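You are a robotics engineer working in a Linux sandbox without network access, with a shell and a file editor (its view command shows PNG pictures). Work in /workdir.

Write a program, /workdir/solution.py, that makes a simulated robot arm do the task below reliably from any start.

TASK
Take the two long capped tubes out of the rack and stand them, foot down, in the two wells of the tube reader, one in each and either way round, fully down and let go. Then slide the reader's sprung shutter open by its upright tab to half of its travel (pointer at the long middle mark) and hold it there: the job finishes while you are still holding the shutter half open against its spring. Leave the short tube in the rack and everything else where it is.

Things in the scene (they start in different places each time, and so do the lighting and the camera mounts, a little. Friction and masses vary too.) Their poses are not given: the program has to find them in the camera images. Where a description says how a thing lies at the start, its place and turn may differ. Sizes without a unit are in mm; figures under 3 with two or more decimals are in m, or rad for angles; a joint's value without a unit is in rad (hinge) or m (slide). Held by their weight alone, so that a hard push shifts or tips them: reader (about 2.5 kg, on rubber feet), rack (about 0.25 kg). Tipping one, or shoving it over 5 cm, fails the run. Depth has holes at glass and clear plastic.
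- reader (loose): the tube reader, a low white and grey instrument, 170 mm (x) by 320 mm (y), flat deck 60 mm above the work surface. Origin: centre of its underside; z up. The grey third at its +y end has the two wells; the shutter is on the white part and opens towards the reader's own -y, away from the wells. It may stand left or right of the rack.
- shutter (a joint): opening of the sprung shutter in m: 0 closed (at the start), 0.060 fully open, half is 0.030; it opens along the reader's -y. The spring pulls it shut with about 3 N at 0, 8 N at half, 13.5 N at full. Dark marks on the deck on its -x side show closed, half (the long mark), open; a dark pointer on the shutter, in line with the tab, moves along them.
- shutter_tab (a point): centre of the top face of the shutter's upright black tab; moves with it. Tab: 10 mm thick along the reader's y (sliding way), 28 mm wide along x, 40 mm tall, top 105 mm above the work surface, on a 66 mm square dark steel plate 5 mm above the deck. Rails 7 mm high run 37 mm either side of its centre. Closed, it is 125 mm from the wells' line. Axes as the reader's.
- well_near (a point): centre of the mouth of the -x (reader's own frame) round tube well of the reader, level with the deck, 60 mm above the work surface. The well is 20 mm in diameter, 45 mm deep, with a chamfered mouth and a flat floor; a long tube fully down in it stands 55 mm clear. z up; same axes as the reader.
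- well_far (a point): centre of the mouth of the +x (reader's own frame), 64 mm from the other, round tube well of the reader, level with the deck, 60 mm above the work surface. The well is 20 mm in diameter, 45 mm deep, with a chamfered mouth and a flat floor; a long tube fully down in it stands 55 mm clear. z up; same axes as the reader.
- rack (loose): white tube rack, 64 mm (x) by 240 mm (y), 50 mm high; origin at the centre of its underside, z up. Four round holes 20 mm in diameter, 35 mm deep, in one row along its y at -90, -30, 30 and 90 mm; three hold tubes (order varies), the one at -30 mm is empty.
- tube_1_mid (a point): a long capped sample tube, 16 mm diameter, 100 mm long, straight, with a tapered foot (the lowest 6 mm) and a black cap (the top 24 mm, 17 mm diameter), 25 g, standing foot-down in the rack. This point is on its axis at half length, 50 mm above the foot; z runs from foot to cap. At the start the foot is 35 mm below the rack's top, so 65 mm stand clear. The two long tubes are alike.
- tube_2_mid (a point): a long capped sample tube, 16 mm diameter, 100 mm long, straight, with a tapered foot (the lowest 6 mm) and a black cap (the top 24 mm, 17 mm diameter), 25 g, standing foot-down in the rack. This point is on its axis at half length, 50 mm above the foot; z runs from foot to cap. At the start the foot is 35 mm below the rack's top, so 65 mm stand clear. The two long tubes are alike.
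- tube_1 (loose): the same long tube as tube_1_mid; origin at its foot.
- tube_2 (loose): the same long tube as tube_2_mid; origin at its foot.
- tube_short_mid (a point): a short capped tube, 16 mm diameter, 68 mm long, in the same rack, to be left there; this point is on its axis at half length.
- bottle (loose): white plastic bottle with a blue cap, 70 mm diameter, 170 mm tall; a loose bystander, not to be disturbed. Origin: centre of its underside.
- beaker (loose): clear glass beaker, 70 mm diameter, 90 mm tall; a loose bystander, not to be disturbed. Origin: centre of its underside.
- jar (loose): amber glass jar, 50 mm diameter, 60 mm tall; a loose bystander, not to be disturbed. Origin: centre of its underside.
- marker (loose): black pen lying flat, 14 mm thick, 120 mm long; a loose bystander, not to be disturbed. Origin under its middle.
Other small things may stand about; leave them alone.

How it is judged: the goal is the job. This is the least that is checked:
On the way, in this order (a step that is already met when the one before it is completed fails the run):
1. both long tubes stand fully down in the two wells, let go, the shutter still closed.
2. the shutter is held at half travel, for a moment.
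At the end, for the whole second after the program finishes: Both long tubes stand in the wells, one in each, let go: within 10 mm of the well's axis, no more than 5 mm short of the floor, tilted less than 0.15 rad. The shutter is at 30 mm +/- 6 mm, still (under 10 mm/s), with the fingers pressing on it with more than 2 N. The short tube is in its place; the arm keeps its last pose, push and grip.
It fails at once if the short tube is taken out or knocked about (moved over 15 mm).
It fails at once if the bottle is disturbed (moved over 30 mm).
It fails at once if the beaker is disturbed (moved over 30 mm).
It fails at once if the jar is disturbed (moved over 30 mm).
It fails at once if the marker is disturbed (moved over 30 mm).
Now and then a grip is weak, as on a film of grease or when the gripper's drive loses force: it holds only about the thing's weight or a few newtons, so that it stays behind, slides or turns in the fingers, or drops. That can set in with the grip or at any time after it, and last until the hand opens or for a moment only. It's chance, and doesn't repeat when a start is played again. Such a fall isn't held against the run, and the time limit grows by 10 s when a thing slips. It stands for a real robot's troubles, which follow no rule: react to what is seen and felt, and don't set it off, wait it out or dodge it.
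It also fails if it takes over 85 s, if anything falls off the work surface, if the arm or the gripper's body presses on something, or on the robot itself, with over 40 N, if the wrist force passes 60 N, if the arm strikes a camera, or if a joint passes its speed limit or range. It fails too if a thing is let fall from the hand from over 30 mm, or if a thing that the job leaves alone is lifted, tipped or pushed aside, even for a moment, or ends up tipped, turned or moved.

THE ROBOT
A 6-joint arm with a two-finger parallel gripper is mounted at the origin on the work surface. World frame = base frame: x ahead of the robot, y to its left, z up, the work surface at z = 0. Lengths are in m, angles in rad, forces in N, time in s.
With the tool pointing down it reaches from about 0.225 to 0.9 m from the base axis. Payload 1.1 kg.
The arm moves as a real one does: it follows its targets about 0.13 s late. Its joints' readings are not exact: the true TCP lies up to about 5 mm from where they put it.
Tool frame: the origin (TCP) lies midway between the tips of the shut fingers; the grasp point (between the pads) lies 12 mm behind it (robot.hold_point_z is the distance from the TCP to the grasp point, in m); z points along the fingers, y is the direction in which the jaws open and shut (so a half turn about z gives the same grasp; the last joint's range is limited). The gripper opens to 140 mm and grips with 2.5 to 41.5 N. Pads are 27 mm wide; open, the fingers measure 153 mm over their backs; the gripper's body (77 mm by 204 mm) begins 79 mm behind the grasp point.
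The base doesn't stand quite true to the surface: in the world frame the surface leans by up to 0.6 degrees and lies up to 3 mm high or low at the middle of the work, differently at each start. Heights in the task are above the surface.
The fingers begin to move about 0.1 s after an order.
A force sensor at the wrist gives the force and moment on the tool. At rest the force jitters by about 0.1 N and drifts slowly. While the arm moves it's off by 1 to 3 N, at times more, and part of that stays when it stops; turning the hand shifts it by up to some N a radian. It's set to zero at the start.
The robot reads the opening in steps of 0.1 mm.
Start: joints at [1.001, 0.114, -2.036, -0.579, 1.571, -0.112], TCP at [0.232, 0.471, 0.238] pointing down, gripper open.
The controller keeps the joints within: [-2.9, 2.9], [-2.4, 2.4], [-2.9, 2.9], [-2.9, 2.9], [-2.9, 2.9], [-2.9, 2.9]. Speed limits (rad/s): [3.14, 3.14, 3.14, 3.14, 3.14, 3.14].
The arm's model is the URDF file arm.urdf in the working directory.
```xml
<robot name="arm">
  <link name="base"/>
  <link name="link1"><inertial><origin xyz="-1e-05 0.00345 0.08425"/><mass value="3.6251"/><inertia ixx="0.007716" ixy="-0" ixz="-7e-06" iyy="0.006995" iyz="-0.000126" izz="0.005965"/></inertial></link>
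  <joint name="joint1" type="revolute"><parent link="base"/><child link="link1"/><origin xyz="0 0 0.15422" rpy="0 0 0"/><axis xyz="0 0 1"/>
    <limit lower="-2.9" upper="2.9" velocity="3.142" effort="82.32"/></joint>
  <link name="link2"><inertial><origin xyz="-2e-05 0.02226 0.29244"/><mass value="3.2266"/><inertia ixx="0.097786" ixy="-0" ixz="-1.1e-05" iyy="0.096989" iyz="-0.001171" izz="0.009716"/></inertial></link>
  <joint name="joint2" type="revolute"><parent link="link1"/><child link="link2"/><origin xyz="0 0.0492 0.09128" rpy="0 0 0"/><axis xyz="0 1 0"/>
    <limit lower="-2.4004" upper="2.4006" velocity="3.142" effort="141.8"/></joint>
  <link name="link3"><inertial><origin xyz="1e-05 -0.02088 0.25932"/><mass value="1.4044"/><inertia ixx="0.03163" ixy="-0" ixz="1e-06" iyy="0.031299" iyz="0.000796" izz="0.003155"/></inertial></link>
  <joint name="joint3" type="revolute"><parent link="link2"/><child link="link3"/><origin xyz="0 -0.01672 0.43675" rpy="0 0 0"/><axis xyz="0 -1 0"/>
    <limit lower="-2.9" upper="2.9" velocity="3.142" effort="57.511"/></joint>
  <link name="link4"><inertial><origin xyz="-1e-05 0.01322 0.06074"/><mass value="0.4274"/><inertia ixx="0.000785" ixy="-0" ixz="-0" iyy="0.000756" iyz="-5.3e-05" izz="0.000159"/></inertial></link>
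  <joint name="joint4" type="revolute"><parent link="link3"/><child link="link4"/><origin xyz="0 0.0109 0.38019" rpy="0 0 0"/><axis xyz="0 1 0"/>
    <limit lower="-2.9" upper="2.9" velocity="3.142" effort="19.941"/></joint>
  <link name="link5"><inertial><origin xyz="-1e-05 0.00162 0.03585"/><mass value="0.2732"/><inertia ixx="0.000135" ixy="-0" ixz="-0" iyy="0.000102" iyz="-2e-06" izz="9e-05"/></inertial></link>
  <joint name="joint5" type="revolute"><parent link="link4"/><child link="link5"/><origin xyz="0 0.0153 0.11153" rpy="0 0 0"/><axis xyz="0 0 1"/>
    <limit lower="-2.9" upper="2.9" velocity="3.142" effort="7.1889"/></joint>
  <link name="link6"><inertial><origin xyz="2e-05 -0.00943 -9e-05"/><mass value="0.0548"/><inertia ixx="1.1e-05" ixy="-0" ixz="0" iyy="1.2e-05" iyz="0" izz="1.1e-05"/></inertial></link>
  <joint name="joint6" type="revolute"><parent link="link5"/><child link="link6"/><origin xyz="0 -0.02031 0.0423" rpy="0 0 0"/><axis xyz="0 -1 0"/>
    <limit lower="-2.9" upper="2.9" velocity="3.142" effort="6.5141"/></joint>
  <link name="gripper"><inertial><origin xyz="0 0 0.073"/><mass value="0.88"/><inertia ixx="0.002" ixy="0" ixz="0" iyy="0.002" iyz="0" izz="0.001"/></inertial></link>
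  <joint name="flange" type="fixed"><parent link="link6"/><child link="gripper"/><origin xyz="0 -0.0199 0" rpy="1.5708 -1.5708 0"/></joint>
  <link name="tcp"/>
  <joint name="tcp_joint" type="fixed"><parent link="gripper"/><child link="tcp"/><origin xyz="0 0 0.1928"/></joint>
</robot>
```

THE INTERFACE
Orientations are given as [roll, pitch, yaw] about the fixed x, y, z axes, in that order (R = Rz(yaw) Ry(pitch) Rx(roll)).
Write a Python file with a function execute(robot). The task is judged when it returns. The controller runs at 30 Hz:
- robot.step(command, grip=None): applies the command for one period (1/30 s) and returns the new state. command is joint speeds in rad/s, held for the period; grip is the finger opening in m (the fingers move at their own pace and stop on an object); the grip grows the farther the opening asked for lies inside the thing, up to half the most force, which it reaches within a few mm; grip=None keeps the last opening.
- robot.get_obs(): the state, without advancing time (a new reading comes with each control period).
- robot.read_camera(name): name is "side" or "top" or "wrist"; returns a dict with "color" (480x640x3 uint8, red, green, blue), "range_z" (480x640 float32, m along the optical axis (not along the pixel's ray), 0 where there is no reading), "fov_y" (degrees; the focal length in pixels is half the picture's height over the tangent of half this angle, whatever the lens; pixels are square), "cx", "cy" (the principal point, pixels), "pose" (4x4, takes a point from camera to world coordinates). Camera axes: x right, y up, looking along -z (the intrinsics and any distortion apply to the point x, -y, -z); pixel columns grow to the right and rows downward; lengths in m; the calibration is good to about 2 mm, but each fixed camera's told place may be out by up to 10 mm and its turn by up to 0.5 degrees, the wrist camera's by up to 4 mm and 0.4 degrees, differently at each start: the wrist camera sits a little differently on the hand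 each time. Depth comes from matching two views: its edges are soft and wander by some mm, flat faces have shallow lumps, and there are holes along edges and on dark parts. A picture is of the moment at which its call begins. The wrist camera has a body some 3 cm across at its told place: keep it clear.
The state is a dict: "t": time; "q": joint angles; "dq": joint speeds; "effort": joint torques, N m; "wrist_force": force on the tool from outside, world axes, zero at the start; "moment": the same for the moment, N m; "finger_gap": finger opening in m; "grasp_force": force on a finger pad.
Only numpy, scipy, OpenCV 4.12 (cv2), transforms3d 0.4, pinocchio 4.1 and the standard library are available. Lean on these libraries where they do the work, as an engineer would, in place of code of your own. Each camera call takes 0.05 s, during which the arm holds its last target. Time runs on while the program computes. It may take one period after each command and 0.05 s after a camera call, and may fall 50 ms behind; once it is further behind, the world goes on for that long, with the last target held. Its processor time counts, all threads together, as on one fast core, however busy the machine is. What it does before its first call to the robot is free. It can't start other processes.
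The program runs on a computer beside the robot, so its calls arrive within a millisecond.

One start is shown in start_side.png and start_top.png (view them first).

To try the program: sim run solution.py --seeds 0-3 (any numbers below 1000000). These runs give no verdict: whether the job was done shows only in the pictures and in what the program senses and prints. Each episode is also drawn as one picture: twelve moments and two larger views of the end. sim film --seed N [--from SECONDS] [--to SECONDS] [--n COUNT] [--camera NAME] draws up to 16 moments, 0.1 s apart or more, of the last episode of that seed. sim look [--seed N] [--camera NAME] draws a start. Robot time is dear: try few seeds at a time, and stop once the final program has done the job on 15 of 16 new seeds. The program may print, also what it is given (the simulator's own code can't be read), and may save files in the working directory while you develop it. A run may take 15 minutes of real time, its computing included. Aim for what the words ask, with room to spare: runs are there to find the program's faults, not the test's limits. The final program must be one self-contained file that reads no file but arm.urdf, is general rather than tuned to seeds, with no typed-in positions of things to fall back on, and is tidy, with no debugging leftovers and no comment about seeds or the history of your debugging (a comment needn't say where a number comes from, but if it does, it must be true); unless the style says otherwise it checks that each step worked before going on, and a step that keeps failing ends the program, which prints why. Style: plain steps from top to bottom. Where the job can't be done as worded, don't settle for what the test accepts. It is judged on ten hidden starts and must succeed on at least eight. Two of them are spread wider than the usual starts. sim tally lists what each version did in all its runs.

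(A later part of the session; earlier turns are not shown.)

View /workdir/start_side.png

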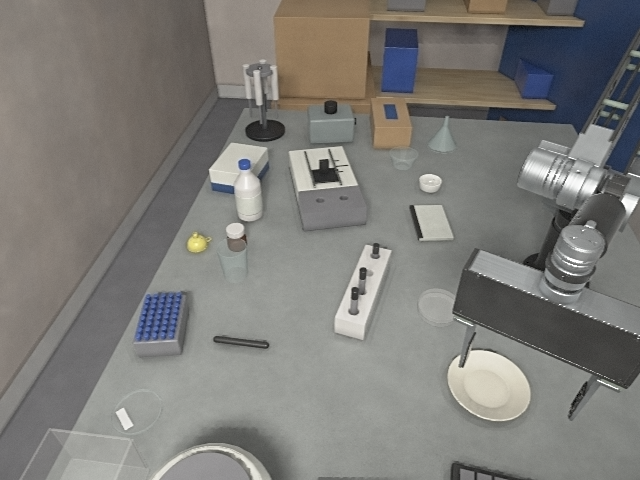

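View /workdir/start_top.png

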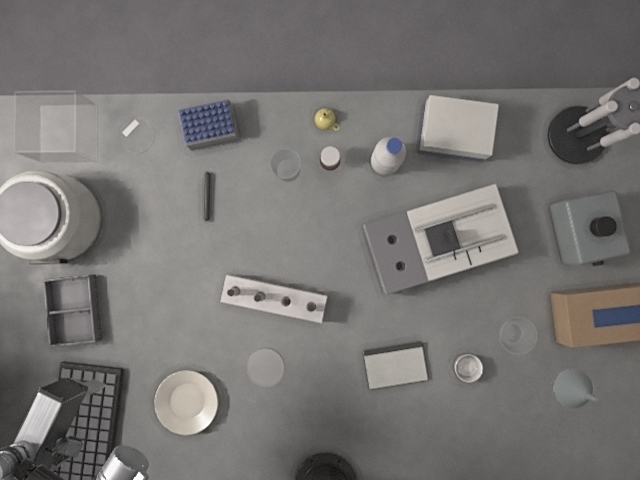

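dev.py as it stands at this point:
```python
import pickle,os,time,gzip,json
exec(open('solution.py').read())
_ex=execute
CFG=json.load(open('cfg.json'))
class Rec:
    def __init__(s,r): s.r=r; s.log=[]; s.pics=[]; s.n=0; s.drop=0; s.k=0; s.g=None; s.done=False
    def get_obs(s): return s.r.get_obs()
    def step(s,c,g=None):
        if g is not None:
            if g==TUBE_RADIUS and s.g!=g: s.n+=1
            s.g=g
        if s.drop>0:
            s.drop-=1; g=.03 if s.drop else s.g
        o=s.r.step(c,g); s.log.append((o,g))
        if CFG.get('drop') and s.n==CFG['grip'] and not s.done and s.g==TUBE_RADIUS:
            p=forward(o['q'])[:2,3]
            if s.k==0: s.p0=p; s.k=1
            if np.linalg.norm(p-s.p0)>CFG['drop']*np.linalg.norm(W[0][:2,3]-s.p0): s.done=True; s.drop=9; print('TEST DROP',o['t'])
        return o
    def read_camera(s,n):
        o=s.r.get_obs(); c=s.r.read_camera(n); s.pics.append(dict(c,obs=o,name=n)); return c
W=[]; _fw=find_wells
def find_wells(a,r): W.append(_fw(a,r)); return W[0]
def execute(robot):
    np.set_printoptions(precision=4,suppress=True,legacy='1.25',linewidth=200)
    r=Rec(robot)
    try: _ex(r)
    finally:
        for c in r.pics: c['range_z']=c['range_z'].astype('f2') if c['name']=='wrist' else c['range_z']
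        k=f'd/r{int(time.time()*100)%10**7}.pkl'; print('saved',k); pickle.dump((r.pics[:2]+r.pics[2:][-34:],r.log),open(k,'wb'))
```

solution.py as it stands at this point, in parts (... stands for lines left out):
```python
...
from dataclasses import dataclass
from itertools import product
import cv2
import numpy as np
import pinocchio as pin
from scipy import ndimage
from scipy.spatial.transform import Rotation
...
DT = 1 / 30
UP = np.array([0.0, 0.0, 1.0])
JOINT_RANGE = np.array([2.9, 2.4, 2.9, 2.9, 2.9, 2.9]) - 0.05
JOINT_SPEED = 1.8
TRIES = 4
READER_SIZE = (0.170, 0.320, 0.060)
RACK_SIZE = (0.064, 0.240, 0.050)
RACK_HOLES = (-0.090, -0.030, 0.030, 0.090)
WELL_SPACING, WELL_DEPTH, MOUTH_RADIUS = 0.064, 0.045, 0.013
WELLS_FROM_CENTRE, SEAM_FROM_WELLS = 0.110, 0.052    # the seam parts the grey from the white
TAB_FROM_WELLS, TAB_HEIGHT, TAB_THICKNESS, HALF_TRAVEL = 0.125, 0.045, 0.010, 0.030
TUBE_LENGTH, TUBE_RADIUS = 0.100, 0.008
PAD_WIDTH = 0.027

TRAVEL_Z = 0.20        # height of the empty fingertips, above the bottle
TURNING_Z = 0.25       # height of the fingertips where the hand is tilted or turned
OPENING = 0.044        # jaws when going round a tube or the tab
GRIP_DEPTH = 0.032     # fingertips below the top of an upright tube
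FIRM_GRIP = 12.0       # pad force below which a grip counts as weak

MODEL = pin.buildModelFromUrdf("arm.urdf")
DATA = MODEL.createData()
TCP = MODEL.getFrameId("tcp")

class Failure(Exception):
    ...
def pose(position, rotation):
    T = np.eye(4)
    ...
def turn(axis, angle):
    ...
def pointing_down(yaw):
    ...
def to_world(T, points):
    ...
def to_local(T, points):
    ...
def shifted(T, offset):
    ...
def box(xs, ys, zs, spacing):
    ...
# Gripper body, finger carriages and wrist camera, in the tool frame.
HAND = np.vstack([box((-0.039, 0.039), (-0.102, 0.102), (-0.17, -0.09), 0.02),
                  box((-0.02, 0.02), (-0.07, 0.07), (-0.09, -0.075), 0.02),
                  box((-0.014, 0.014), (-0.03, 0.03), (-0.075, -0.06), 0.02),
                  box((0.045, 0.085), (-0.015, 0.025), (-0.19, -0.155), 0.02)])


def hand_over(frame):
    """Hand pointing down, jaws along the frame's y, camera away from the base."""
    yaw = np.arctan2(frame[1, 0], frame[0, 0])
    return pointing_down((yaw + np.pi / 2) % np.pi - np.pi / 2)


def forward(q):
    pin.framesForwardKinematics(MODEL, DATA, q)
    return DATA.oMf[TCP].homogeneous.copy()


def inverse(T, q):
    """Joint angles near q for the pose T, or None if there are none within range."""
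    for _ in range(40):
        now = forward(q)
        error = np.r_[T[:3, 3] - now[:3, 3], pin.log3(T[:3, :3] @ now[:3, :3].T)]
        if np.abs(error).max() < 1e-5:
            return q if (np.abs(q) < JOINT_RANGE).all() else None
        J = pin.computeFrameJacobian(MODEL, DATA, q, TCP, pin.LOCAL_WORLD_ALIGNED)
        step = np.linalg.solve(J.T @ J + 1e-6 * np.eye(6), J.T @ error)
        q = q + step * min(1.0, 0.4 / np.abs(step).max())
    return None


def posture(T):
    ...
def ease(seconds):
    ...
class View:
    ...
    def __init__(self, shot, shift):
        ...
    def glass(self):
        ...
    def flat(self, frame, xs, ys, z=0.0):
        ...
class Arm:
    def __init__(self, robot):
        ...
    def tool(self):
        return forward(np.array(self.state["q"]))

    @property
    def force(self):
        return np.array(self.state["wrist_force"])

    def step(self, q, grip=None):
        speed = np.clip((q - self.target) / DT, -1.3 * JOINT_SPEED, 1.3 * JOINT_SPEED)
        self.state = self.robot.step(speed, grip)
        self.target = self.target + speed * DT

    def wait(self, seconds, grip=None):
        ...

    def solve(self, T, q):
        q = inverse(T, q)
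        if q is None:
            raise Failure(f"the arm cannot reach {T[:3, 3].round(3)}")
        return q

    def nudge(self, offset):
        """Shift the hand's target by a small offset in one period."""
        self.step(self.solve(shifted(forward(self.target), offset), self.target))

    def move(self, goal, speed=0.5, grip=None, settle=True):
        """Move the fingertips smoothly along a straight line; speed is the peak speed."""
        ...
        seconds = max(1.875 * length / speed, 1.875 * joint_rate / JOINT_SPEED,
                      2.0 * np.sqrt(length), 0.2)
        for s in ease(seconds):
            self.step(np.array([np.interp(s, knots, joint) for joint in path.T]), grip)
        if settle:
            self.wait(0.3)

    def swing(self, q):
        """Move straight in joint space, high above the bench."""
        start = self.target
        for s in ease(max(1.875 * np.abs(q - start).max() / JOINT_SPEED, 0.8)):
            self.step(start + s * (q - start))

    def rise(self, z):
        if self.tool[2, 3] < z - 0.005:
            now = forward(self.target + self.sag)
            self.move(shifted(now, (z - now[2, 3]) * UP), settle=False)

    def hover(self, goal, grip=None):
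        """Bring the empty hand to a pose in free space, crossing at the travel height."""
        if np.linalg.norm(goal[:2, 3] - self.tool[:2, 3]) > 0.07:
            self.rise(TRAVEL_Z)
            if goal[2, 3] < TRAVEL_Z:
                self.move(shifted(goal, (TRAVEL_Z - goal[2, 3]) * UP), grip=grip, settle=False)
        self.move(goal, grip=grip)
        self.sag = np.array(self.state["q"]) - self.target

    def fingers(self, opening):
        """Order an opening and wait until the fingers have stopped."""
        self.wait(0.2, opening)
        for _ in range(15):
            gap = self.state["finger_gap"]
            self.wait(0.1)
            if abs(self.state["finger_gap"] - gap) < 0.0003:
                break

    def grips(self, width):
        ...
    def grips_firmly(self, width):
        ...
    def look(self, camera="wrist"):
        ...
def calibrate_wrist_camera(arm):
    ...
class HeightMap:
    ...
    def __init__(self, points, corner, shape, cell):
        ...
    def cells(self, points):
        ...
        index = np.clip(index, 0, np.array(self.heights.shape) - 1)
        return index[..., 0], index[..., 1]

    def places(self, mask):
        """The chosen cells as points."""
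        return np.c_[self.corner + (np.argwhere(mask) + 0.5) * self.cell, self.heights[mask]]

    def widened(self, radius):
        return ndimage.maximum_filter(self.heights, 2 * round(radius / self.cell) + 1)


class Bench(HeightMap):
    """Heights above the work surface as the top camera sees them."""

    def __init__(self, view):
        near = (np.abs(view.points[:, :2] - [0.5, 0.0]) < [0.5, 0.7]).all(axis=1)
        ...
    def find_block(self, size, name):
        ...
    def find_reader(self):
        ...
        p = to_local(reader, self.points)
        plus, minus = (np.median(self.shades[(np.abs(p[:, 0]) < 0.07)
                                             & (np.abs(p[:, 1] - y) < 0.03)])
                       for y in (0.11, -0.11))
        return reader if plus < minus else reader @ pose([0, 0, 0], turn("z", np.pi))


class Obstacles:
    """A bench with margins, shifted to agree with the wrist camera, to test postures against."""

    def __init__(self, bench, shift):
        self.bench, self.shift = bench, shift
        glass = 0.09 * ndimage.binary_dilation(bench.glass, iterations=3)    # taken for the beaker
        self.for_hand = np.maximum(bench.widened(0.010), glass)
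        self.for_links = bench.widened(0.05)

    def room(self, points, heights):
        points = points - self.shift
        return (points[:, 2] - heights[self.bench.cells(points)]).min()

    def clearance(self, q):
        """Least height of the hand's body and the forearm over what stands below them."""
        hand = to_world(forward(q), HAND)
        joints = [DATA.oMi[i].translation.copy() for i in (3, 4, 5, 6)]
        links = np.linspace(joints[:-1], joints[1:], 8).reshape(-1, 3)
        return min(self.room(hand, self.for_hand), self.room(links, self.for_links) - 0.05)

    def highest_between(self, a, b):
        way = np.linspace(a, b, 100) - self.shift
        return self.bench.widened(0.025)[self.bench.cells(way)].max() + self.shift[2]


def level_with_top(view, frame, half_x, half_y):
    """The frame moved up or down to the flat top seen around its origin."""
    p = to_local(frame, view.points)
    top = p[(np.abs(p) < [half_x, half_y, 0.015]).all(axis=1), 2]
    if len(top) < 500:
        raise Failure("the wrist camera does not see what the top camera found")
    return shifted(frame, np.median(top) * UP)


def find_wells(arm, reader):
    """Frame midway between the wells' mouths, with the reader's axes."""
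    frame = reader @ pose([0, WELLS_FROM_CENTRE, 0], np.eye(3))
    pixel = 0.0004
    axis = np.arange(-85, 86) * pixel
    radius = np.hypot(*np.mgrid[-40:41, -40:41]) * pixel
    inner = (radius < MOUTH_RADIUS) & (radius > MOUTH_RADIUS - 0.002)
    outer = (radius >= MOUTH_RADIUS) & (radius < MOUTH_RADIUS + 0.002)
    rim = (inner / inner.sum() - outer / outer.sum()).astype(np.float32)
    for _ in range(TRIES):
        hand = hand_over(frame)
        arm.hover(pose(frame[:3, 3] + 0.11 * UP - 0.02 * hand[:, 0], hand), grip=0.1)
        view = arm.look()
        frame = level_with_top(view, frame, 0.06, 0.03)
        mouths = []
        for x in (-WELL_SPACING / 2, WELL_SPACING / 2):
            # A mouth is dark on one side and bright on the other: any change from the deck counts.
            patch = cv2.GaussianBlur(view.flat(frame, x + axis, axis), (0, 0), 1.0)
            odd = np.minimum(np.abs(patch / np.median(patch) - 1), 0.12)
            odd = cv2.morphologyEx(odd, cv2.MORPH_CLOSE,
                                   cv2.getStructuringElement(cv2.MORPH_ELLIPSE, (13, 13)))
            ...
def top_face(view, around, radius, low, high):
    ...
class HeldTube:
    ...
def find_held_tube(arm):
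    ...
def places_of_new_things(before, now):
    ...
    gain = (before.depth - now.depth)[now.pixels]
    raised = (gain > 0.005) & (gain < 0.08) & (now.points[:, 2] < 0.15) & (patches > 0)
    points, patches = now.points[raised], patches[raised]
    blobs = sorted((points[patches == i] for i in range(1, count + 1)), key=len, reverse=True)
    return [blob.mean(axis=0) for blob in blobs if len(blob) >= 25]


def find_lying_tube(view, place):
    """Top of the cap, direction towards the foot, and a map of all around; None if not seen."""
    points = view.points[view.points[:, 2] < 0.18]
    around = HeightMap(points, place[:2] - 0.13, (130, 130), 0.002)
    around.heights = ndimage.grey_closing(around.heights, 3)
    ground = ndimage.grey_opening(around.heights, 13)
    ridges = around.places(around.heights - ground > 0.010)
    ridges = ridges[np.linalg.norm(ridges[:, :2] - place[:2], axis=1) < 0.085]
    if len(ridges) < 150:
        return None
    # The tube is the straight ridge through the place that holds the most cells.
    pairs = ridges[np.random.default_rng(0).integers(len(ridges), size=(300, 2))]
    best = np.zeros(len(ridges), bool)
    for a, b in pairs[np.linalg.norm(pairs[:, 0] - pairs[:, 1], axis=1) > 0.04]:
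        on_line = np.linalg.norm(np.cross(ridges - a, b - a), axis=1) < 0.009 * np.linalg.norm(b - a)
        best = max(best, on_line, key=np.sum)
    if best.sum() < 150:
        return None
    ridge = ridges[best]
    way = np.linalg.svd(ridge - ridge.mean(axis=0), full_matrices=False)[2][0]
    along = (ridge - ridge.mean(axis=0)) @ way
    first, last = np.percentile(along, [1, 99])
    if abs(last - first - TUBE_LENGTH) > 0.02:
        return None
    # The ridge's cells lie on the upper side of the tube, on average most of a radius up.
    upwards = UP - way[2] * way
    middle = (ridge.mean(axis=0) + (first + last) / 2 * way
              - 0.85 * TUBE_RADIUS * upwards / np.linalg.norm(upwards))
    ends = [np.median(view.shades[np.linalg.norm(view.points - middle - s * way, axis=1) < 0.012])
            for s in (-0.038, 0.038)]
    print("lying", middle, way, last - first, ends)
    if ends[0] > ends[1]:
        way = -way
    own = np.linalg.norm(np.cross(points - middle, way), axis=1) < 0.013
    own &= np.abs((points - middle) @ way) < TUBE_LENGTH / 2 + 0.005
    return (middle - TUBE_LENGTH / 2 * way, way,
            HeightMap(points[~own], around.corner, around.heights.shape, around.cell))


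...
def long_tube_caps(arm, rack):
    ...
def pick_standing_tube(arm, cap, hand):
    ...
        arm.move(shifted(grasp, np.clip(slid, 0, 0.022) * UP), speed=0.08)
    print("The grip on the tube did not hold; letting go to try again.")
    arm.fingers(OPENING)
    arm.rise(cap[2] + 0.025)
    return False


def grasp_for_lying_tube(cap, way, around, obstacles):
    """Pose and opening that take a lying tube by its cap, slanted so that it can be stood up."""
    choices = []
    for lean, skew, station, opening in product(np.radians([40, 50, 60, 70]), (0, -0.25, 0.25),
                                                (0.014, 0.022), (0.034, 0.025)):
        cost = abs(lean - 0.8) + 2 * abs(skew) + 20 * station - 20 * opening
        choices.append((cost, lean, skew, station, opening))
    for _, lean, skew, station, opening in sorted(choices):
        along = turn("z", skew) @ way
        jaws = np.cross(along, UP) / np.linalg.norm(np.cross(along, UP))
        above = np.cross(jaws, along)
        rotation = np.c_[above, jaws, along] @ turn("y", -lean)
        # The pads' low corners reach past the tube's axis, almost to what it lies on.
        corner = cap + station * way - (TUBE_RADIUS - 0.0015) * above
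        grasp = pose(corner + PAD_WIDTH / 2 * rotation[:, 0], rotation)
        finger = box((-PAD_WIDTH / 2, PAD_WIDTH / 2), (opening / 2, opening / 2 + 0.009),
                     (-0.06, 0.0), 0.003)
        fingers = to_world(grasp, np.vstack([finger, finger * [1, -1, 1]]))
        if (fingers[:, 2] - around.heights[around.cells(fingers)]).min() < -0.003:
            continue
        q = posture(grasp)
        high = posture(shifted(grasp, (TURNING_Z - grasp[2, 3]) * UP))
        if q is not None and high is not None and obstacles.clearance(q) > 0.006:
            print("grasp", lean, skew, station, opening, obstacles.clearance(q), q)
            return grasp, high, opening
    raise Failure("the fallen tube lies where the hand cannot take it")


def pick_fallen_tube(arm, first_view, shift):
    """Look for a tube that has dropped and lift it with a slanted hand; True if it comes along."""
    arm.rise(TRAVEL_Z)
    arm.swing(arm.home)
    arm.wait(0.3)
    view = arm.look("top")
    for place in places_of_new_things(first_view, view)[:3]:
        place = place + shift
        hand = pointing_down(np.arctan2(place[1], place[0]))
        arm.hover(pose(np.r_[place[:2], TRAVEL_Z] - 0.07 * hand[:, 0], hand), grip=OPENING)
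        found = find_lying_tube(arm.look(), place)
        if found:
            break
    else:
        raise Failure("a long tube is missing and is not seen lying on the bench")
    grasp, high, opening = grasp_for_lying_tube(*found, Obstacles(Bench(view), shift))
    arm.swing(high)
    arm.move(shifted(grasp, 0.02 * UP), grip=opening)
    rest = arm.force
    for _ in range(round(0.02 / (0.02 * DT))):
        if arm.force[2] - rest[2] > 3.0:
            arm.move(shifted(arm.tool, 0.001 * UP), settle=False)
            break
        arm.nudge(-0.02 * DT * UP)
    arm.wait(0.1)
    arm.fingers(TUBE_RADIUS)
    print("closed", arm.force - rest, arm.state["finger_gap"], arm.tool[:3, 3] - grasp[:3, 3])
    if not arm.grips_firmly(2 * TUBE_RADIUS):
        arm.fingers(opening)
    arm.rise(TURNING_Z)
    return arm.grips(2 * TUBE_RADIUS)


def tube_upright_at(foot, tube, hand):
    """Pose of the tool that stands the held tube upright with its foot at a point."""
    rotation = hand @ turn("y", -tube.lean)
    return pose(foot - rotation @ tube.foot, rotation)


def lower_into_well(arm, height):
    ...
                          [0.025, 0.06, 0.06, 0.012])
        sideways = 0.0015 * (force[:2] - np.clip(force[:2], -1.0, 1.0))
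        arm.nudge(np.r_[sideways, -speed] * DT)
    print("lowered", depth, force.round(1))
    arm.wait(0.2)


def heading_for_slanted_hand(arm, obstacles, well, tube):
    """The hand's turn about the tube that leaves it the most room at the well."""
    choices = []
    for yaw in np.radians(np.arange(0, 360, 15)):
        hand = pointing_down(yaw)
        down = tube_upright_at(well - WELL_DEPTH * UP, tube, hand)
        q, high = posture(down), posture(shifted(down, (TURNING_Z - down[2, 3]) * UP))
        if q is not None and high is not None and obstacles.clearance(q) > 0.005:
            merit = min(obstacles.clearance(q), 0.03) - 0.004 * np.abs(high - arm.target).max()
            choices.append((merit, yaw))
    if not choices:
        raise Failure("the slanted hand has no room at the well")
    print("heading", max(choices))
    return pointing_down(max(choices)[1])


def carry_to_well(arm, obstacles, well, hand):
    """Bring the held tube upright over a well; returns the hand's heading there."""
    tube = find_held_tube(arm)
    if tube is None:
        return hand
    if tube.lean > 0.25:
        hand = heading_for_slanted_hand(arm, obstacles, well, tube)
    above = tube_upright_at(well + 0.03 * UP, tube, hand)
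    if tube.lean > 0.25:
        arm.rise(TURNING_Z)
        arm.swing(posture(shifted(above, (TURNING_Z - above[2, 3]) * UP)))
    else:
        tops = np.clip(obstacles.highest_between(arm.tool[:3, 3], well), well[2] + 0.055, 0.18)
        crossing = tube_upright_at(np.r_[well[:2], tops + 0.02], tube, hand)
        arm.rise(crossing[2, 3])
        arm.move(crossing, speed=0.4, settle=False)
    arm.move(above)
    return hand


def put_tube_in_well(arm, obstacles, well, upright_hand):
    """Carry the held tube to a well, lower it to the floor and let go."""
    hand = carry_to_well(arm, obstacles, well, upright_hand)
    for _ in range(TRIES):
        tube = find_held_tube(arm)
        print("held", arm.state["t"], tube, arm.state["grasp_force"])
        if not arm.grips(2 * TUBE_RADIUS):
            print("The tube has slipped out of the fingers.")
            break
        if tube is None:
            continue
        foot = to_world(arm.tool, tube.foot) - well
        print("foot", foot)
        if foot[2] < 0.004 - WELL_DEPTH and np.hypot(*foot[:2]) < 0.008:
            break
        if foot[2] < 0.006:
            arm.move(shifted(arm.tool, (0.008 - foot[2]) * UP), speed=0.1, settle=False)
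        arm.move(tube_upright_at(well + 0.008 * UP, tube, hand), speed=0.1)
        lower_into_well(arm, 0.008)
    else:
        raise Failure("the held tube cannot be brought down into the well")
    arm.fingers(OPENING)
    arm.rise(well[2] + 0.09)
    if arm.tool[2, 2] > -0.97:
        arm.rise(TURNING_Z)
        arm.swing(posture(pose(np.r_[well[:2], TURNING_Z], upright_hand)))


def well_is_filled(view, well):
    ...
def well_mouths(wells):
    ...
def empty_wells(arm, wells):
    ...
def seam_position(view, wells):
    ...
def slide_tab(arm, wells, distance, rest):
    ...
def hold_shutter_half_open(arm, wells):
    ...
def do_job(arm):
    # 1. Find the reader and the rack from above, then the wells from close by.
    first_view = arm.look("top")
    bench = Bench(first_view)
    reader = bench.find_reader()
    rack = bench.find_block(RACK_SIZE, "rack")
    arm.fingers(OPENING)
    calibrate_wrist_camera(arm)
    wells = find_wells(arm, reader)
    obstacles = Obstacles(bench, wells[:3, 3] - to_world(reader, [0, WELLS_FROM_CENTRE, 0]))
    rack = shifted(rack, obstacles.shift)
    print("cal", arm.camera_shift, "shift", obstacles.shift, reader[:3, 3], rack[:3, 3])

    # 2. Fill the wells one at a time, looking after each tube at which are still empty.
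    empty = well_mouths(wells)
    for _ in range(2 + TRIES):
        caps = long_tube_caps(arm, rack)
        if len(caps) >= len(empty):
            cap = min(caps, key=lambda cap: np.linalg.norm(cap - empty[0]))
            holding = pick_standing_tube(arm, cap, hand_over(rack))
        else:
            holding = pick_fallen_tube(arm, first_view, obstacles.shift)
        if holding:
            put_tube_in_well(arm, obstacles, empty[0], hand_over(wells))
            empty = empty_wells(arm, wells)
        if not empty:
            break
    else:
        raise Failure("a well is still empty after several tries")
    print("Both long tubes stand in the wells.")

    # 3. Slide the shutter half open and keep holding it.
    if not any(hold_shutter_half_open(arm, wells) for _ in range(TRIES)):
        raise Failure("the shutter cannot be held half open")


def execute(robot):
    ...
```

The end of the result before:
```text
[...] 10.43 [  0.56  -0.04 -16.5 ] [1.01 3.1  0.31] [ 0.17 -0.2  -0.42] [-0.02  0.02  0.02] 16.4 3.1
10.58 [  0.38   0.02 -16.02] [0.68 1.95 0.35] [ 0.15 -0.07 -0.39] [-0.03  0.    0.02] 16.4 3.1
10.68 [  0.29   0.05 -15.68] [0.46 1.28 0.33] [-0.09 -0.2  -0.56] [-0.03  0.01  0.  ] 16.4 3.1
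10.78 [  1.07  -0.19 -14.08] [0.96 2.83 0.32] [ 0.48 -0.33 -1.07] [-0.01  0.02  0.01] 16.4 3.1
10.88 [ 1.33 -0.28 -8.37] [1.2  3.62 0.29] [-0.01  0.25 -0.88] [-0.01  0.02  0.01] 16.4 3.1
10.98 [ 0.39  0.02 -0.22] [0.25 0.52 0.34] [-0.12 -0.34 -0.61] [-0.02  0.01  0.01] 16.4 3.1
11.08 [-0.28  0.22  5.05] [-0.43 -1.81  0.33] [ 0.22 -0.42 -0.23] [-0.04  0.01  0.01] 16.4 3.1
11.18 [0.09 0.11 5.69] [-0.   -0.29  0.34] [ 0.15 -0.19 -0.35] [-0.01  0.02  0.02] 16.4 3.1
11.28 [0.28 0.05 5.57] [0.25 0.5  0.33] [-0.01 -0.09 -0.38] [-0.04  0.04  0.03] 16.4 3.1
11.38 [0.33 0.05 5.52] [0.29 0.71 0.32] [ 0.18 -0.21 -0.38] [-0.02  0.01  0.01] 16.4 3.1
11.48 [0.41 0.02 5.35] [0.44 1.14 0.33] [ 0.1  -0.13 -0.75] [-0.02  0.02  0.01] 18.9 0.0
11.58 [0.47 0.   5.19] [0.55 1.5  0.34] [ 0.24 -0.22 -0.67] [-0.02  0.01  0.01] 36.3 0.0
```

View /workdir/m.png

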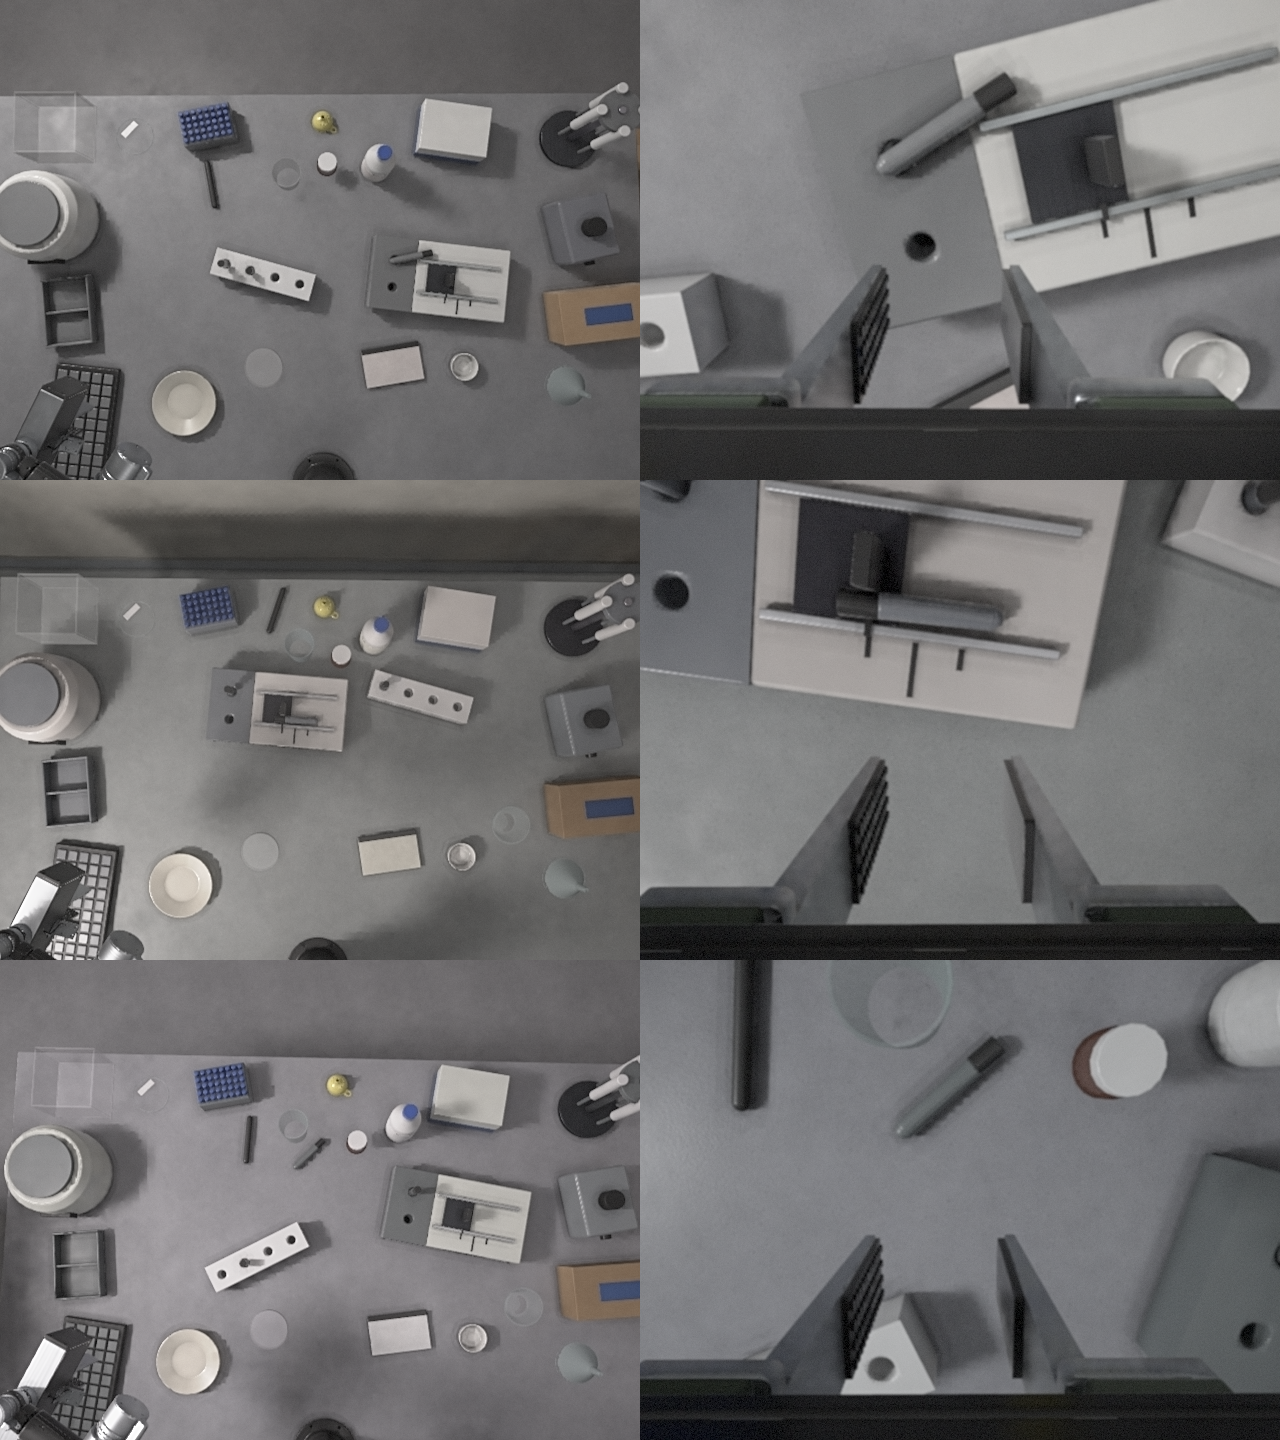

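```bash
cd /workdir; cat e0.py > edit3.py; cat >> edit3.py <<'E'
rep('GRIP_DEPTH = 0.032 ','GRIP_DEPTH = 0.029 ')
rep('def hand_over(frame):','''def at_height(T, z):
    return shifted(T, (z - T[2, 3]) * UP)


def hand_over(frame):''')
rep('def inverse(T, q):','''def skeleton(q):
    """Points along the arm from the elbow to the last joint."""
    pin.forwardKinematics(MODEL, DATA, q)
    joints = [DATA.oMi[i].translation.copy() for i in (3, 4, 5, 6)]
    return np.linspace(joints[:-1], joints[1:], 8).reshape(-1, 3)


def inverse(T, q):''')
rep('''    def swing(self, q):
        """Move straight in joint space, high above the bench."""
        start = self.target
''','''    def swing(self, q):
        """Rise clear of everything, then move straight in joint space."""
        if q is None:
            raise Failure("the hand cannot be turned as needed")
        self.rise(TURNING_Z)
        start = self.target
''')
rep('''            now = forward(self.target + self.sag)
            self.move(shifted(now, (z - now[2, 3]) * UP), settle=False)
''','''            self.move(at_height(forward(self.target + self.sag), z), settle=False)
''')
rep('shifted(goal, (TRAVEL_Z - goal[2, 3]) * UP)','at_height(goal, TRAVEL_Z)')
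rep('''    def fingers(self, opening):''','''    def touch_down(self, goal, grip=None):
        """Come down on a pose from above, stopping at a touch; returns the untouched force."""
        self.swing(posture(at_height(goal, TURNING_Z)))
        self.move(shifted(goal, 0.02 * UP), grip=grip)
        rest = self.force
        for _ in range(round(1 / DT)):
            if self.force[2] - rest[2] > 3.0:
                break
            self.nudge(-0.02 * DT * UP)
        return rest

    def close_gently(self, opening, rest):
        """Close the fingers slowly while the hand gives way to what they meet."""
        for order in np.arange(self.state["finger_gap"], opening, -0.018 * DT):
            force = self.force - rest
            self.nudge(0.0012 * (force - np.clip(force, -1.0, 1.0)) * DT, order)
        self.fingers(opening)

    def fingers(self, opening):''')
rep('def nudge(self, offset):','def nudge(self, offset, grip=None):')
rep('offset), self.target))','offset), self.target), grip)')
between('class Obstacles:','    def highest_between','''class Obstacles:
    """The bench without the parked arm, shifted to agree with the wrist camera."""

    def __init__(self, bench, shift, parked):
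        self.bench, self.shift = bench, shift
        is_arm = np.zeros(bench.heights.shape, bool)
        is_arm[bench.cells(skeleton(parked))] = True
        is_arm = ndimage.distance_transform_edt(~is_arm) * bench.cell < 0.14
        glass = ndimage.binary_dilation(bench.glass)    # taken to be as tall as the beaker
        self.heights = np.maximum(np.where(is_arm, np.minimum(bench.heights, 0.04), bench.heights),
                                  0.09 * glass)
        self.for_hand, self.for_links = self.widened(0.010), self.widened(0.05)

    def widened(self, radius):
        return ndimage.maximum_filter(self.heights, 2 * round(radius / self.bench.cell) + 1)

    def room(self, points, heights):
        points = points - self.shift
        return (points[:, 2] - heights[self.bench.cells(points)]).min()

    def clearance(self, T):
        """Least height of the hand's body and the forearm over what stands below them.

        Negative if the arm cannot take the pose or come down on it from above.
        """
        room = self.room(to_world(T, HAND), self.for_hand)
        if room < 0:
            return room
        q = posture(T)
        if q is None or posture(at_height(T, TURNING_Z)) is None:
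            return -1.0
        return min(room, self.room(skeleton(q), self.for_links) - 0.05)

    def roomy_hand(self, position, hand):
        """The downward hand, turned no more than it must be to have room at a position."""
        hands = [turn("z", yaw) @ hand for yaw in (0, 0.5, -0.5, 1.0, -1.0, 1.5, -1.5)]
        print("room", self.clearance(pose(position, hand)))
        return max(hands, key=lambda R: min(self.clearance(pose(position, R)), 0.008))

    def open_places(self):
        """Points of the bare work surface in easy reach, the farthest from anything first."""
        taken = ndimage.median_filter(self.heights, 3) > 0.009
        space = ndimage.distance_transform_edt(~taken) * self.bench.cell
        places = self.bench.places(space > 0.07)[np.argsort(-space[space > 0.07])] * [1, 1, 0]
        easy = (np.abs(np.linalg.norm(places, axis=1) - 0.5) < 0.15) & (
            np.abs(places[:, 1]) < places[:, 0])
        return places[easy][::15] + self.shift

''')
rep('self.bench.widened(0.025)','self.widened(0.025)')
rep('''
    def widened(self, radius):
        return ndimage.maximum_filter(self.heights, 2 * round(radius / self.cell) + 1)
''','')
rep('''def find_lying_tube(view, place):
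    """Top of the cap, direction towards the foot, and a map of all around; None if not seen."""
''','''def tube_frame(cap, way):
    """Frame at the top of a lying tube's cap: z towards its foot, y level, x upwards."""
    level = np.cross(way, UP) / np.linalg.norm(np.cross(way, UP))
    return pose(cap, np.c_[np.cross(level, way), level, way])


def find_lying_tube(arm, place):
    """Frame of the tube that lies at a place and a map of what is around it; None if not seen."""
    hand = pointing_down(np.arctan2(place[1], place[0]))
    station = pose(np.r_[place[:2], TURNING_Z] - 0.07 * hand[:, 0], hand)
    arm.swing(posture(station))
    arm.hover(at_height(station, TRAVEL_Z), grip=OPENING)
    view = arm.look()
''')
rep('return (middle - TUBE_LENGTH / 2 * way, way,','return (tube_frame(middle - TUBE_LENGTH / 2 * way, way),')
between('def grasp_for_lying_tube','def tube_upright_at','''def grasp_on_lying_tube(lean, station, skew=0.0, reach=0.0065):
    """Tool pose in the tube's frame: the pads' lowest corners lie a reach below the axis."""
    rotation = turn("x", skew) @ turn("y", -lean)
    to_middle = np.sign(round(np.cos(lean), 3)) * PAD_WIDTH / 2 * rotation[:, 0]
    return pose([-reach, 0, station] + to_middle, rotation)


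def slanted_grasps():
    """Grasps on the cap from which the hand can stand the tube up, best first."""
    return [grasp_on_lying_tube(np.radians(lean), station, skew) for skew, lean, station
            in product((0, -0.2, 0.2), (50, 40, 60, 70), (0.014, 0.022))]


def shifting_grasps():
    """Grasps anywhere along the tube, good for carrying it level, best first."""
    return [grasp_on_lying_tube(np.radians(lean), station, 0, reach) @ pose([0, 0, 0], turn("z", flip))
            for reach, lean, station, flip in product((0.0065, 0.0035), (90, 70, 110, 55, 125),
                                                      (0.05, 0.035, 0.065, 0.02, 0.08), (0, np.pi))]


def free_grasp(grasps, tube, around, obstacles):
    """The first grasp, with an opening, that leaves room for the fingers and the hand."""
    for grasp, opening in product(grasps, (0.032, 0.024)):
        finger = box((-PAD_WIDTH / 2, PAD_WIDTH / 2), (TUBE_RADIUS, opening / 2 + 0.010),
                     (-0.06, 0.0), 0.003)
        fingers = to_world(tube @ grasp, np.vstack([finger, finger * [1, -1, 1]]))
        if ((fingers[:, 2] - around.heights[around.cells(fingers)]).min() > -0.002
                and obstacles.clearance(tube @ grasp) > 0.006):
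            print("grasp", grasp[:3].ravel(), opening, obstacles.clearance(tube @ grasp))
            return grasp, opening
    return None


def lift_lying_tube(arm, tube, grasp, opening):
    """True if the tube comes along."""
    rest = arm.touch_down(tube @ grasp, opening)
    arm.close_gently(TUBE_RADIUS, rest)
    print("closed", arm.force - rest, arm.state["finger_gap"], arm.state["grasp_force"])
    if not arm.grips_firmly(2 * TUBE_RADIUS):
        arm.fingers(opening)
    arm.rise(TURNING_Z)
    return arm.grips(2 * TUBE_RADIUS)


def shift_into_the_open(arm, tube, around, obstacles):
    """Lay a hemmed-in tube where its cap can be taken; returns where it should be then."""
    found = free_grasp(shifting_grasps(), tube, around, obstacles)
    if found is None:
        raise Failure("the fallen tube lies where the fingers cannot take it")
    grasp, opening = found
    slanted = slanted_grasps()[0]
    for place, yaw in product(obstacles.open_places()[:20], np.radians(np.arange(0, 360, 45))):
        way = turn("z", yaw)[:, 0]
        goal = tube_frame(place + TUBE_RADIUS * UP - TUBE_LENGTH / 2 * way, way)
        if obstacles.clearance(goal @ grasp) > 0.015 and obstacles.clearance(goal @ slanted) > 0.015:
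            break
    else:
        raise Failure("there is no open place to lay the fallen tube")
    if not lift_lying_tube(arm, tube, grasp, opening):
        return to_world(tube, [0, 0, TUBE_LENGTH / 2])
    arm.touch_down(shifted(goal @ grasp, -0.004 * UP))
    arm.fingers(opening)
    return place


def pick_fallen_tube(arm, first_view, shift):
    """Look for a tube that has dropped and lift it with a slanted hand; True if it comes along."""
    arm.swing(arm.home)
    arm.wait(0.3)
    view = arm.look("top")
    obstacles = Obstacles(Bench(view), shift, arm.home)
    sightings = (find_lying_tube(arm, place + shift)
                 for place in places_of_new_things(first_view, view)[:3])
    seen = next(filter(None, sightings), None)
    if seen is None:
        raise Failure("a long tube is missing and is not seen lying on the bench")
    found = free_grasp(slanted_grasps(), *seen, obstacles)
    if found is None:
        seen = find_lying_tube(arm, shift_into_the_open(arm, *seen, obstacles))
        found = seen and free_grasp(slanted_grasps(), *seen, obstacles)
    return bool(found) and lift_lying_tube(arm, seen[0], *found)


''')
between('def heading_for_slanted_hand','def put_tube_in_well','''def heading_for_slanted_hand(arm, obstacles, well, tube):
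    """The hand's turn about the tube that leaves it room at the well, for the least motion."""
    choices = []
    for yaw in np.radians(np.arange(0, 360, 15)):
        down = tube_upright_at(well - WELL_DEPTH * UP, tube, pointing_down(yaw))
        room = obstacles.clearance(down)
        if room > 0.005:
            choices.append((min(room, 0.03) - 0.004 * np.abs(posture(down) - arm.target).max(), yaw))
    if not choices:
        raise Failure("the slanted hand has no room at the well")
    return pointing_down(max(choices)[1])


def carry_to_well(arm, obstacles, well, hand):
    """Bring the held tube upright over a well; returns the hand's heading there."""
    tube = find_held_tube(arm) or find_held_tube(arm)
    if tube is None:
        return None
    if tube.lean > 0.25:
        hand = heading_for_slanted_hand(arm, obstacles, well, tube)
    else:
        hand = obstacles.roomy_hand(well + (TUBE_LENGTH - WELL_DEPTH - GRIP_DEPTH) * UP, hand)
    above = tube_upright_at(well + 0.03 * UP, tube, hand)
    if tube.lean > 0.25 or arm.slanted:
        arm.swing(posture(at_height(above, TURNING_Z)))
    else:
        tops = np.clip(obstacles.highest_between(arm.tool[:3, 3], well), well[2] + 0.055, 0.18)
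        crossing = tube_upright_at(np.r_[well[:2], tops + 0.02], tube, hand)
        arm.rise(crossing[2, 3])
        arm.move(crossing, speed=0.4, settle=False)
    arm.move(above)
    return hand


''')
rep('''def put_tube_in_well(arm, obstacles, well, upright_hand):''','def put_tube_in_well(arm, obstacles, well, hand):')
rep('''    hand = carry_to_well(arm, obstacles, well, upright_hand)
''','''    hand = carry_to_well(arm, obstacles, well, hand)
''')
rep('''        if tube is None:
            continue
''','''        if hand is None:
            raise Failure("the tube in the fingers cannot be made out")
        if tube is None:
            continue
''')
rep('''    if arm.tool[2, 2] > -0.97:
        arm.rise(TURNING_Z)
        arm.swing(posture(pose(np.r_[well[:2], TURNING_Z], upright_hand)))
''','')
rep('''        if np.linalg.norm(goal[:2, 3] - self.tool[:2, 3]) > 0.07:
''','''        if self.slanted:
            self.swing(posture(at_height(goal, TURNING_Z)))
        elif np.linalg.norm(goal[:2, 3] - self.tool[:2, 3]) > 0.07:
''')
rep('''    def step(self, q, grip=None):''','''    @property
    def slanted(self):
        return forward(self.target)[2, 2] > -0.97

    def step(self, q, grip=None):''')
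rep('''    obstacles = Obstacles(bench, wells[:3, 3] - to_world(reader, [0, WELLS_FROM_CENTRE, 0]))
    rack = shifted(rack, obstacles.shift)
''','''    shift = wells[:3, 3] - to_world(reader, [0, WELLS_FROM_CENTRE, 0])    # top camera's error
    obstacles = Obstacles(bench, shift, arm.home)
    rack = shifted(rack, shift)
''')
rep('pick_fallen_tube(arm, first_view, obstacles.shift)','pick_fallen_tube(arm, first_view, shift)')
rep('''            holding = pick_standing_tube(arm, cap, hand_over(rack))
''','''            hand = obstacles.roomy_hand(cap - GRIP_DEPTH * UP, hand_over(rack))
            holding = pick_standing_tube(arm, cap, hand)
''')
open('solution.py','w').write(s)
E
python edit3.py;  sim run dev.py --seeds 6-7 | grep -v '^    \(foot\|cal\|tab\)'
```

```text
seed 6: ran (86.96 s, 1.41 s of it while the program computed)
  peaks (forces smoothed over 0.04 s; joint_speed as a share of its limit): {'wrist_N': 11.1, 'joint_speed': 0.57}
  printed:
    room 0.035554451028870074
    lifted 9.65 HeldTube(foot=array([-0.0006,  0.    ,  0.0704]), lean=-0.004683478849159836) 20.74969398760004
    room 0.07777337294883502
    held 13.0833 HeldTube(foot=array([-0.0001,  0.    ,  0.0704]), lean=0.00406546873179511) 20.74972717819037
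    lowered 0.04742607547452702 [-0.6 -0.4  3.7]
    held 15.9667 HeldTube(foot=array([-0.0005,  0.    ,  0.0704]), lean=0.0012210182296394922) 20.748049783605325
    cap [-0.0018 -0.0001  0.055 ]
    cap None
    room 0.03484496107801427
    lifted 24.8 HeldTube(foot=array([-0.0005,  0.    ,  0.0707]), lean=-0.0008870853947368813) 20.749611696082866
    room 0.08014953652535346
    TEST DROP 26.9333
    held 28.8 None 0.0
    The tube has slipped out of the fingers.
    cap [-0.0008 -0.0004  0.055 ]
    cap None
    lying [0.6119 0.0539 0.0813] [ 0.5158 -0.8527 -0.0825] 0.09725123369895994 [44.0, 93.0]
    grasp [ 0.      0.     -1.     -0.0065  0.      1.      0.      0.      1.      0.      0.      0.065 ] 0.032 0.04080190895837307
    closed [ 0.0994 -0.0831 -0.1348] 0.015444 20.724594451021403
    lying [0.4832 0.3986 0.0192] [ 0.7139 -0.7003 -0.0009] 0.09550413500900065 [103.0, 47.0]
    grasp [ 0.6428  0.     -0.766   0.0022  0.      1.      0.      0.      0.766   0.      0.6428  0.0243] 0.032 0.03125831777209631
    closed [-0.1307  0.2706  0.9271] 0.013932 20.731491073966026
    lying [ 0.4824 -0.1955  0.0177] [ 0.9714 -0.2374  0.009 ] 0.09526371970328962 [107.0, 55.0]
    grasp [ 0.5     0.     -0.866   0.0003 -0.1721  0.9801 -0.0993 -0.0023  0.8488  0.1987  0.49    0.0255] 0.032 0.042416087840832756
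    closed [-0.0288  0.2763  0.2164] 0.014903999999999999 18.785891197621822
    held 78.5333 HeldTube(foot=array([0.0608, 0.    , 0.0456]), lean=0.9661296010226298) 18.801969587802887
    lowered 0.009298456609698587 [0.4 0.3 4.2]
    held 80.1833 HeldTube(foot=array([0.0617, 0.    , 0.0444]), lean=0.9818354343693183) 20.336705893278122
    lowered 0.009298564508625547 [-0.2  0.2  3.9]
    held 81.9667 HeldTube(foot=array([0.0583, 0.    , 0.0488]), lean=0.9177387639860047) 20.299962423741817
    lowered 0.009298123359168527 [ 0.3 -0.1  3.9]
    held 83.75 HeldTube(foot=array([0.0627, 0.    , 0.0435]), lean=0.9970248495404324) 20.333460867404938
    lowered 0.010773178022128106 [ 0.2 -0.1  5.5]
    Stopped: the held tube cannot be brought down into the well.
    saved d/r1962216.pkl
seed 7: ran (93.21 s, 1.48 s of it while the program computed)
  peaks (forces smoothed over 0.04 s; joint_speed as a share of its limit): {'wrist_N': 9.42, 'joint_speed': 0.57}
  printed:
    room 0.038302377643732705
    lifted 10.9667 HeldTube(foot=array([-0.0008,  0.    ,  0.071 ]), lean=-0.010161991527616585) 20.738001228367033
    room 0.07950606427215577
    held 13.8667 HeldTube(foot=array([-0.0002,  0.    ,  0.071 ]), lean=-0.0023345217632043114) 20.738063463941216
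    lowered 0.04702531210633796 [-0.5  0.3  4.2]
    held 16.7167 HeldTube(foot=array([-0.0014,  0.    ,  0.0709]), lean=-0.014514635517730908) 20.72571560696815
    cap [-0.0011 -0.0003  0.055 ]
    cap None
    room 0.036164129363071576
    lifted 25.3167 HeldTube(foot=array([-0.0004,  0.    ,  0.0709]), lean=-0.008727930898033231) 20.743957349877746
    room 0.07606464734376275
    TEST DROP 27.2833
    held 28.9167 None 0.0
    The tube has slipped out of the fingers.
    cap [-0.0008 -0.0008  0.055 ]
    cap None
    lying [0.6741 0.0741 0.0169] [ 0.8277 -0.561   0.0132] 0.09653591354237749 [97.0, 50.0]
    grasp [ 0.      0.     -1.     -0.0065  0.      1.      0.      0.      1.      0.      0.      0.065 ] 0.032 0.04682220137166178
    closed [ 0.1057  0.2727 -0.1028] 0.015875999999999998 2.742735795909539
    lying [0.6736 0.0727 0.0168] [ 0.8304 -0.5571  0.0105] 0.09587981896927848 [98.0, 50.0]
    lying [0.6731 0.0734 0.0169] [ 0.8355 -0.5493  0.0102] 0.0970854799985237 [97.0, 50.0]
    grasp [ 0.      0.     -1.     -0.0065  0.      1.      0.      0.      1.      0.      0.      0.065 ] 0.032 0.04871333440432912
    closed [ 0.1071 -0.0828 -0.0538] 0.015552 20.738470307551324
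    lying [0.5074 0.4085 0.0186] [ 0.7057 -0.7085  0.0101] 0.09434381215720059 [93.0, 49.0]
    grasp [ 0.6428  0.     -0.766   0.0022  0.      1.      0.      0.      0.766   0.      0.6428  0.0243] 0.032 0.04525477872544119
    closed [-0.0961  0.0184  1.1307] 0.014688 20.747796893119812
    held 77.85 HeldTube(foot=array([0.0548, 0.    , 0.0537]), lean=0.85241603055525) 20.736804753541946
    lowered 0.04902588839616826 [0.3 0.1 0.2]
    held 80.8667 HeldTube(foot=array([0.0563, 0.    , 0.0518]), lean=0.8816892189383145) 20.76379186939448
    cap [-0.001  -0.0009  0.0549]
    cap [ 0.0006 -0.0015  0.0544]
    Both long tubes stand in the wells.
    shutter -0.05350000000000001 0.027969296917497333 [-0.5437  8.1779  3.6869] 20.74290007352829
    shutter -0.05350000000000001 0.029866278519441708 [-0.2592  8.5186  3.9771] 20.74505478143692
    The shutter is held 29.9 mm open.
    saved d/r1963142.pkl
seed 6 drawn, picture: /workdir/pics/film_19_6.png
seed 7 drawn, picture: /workdir/pics/film_19_7.png
2 run
```

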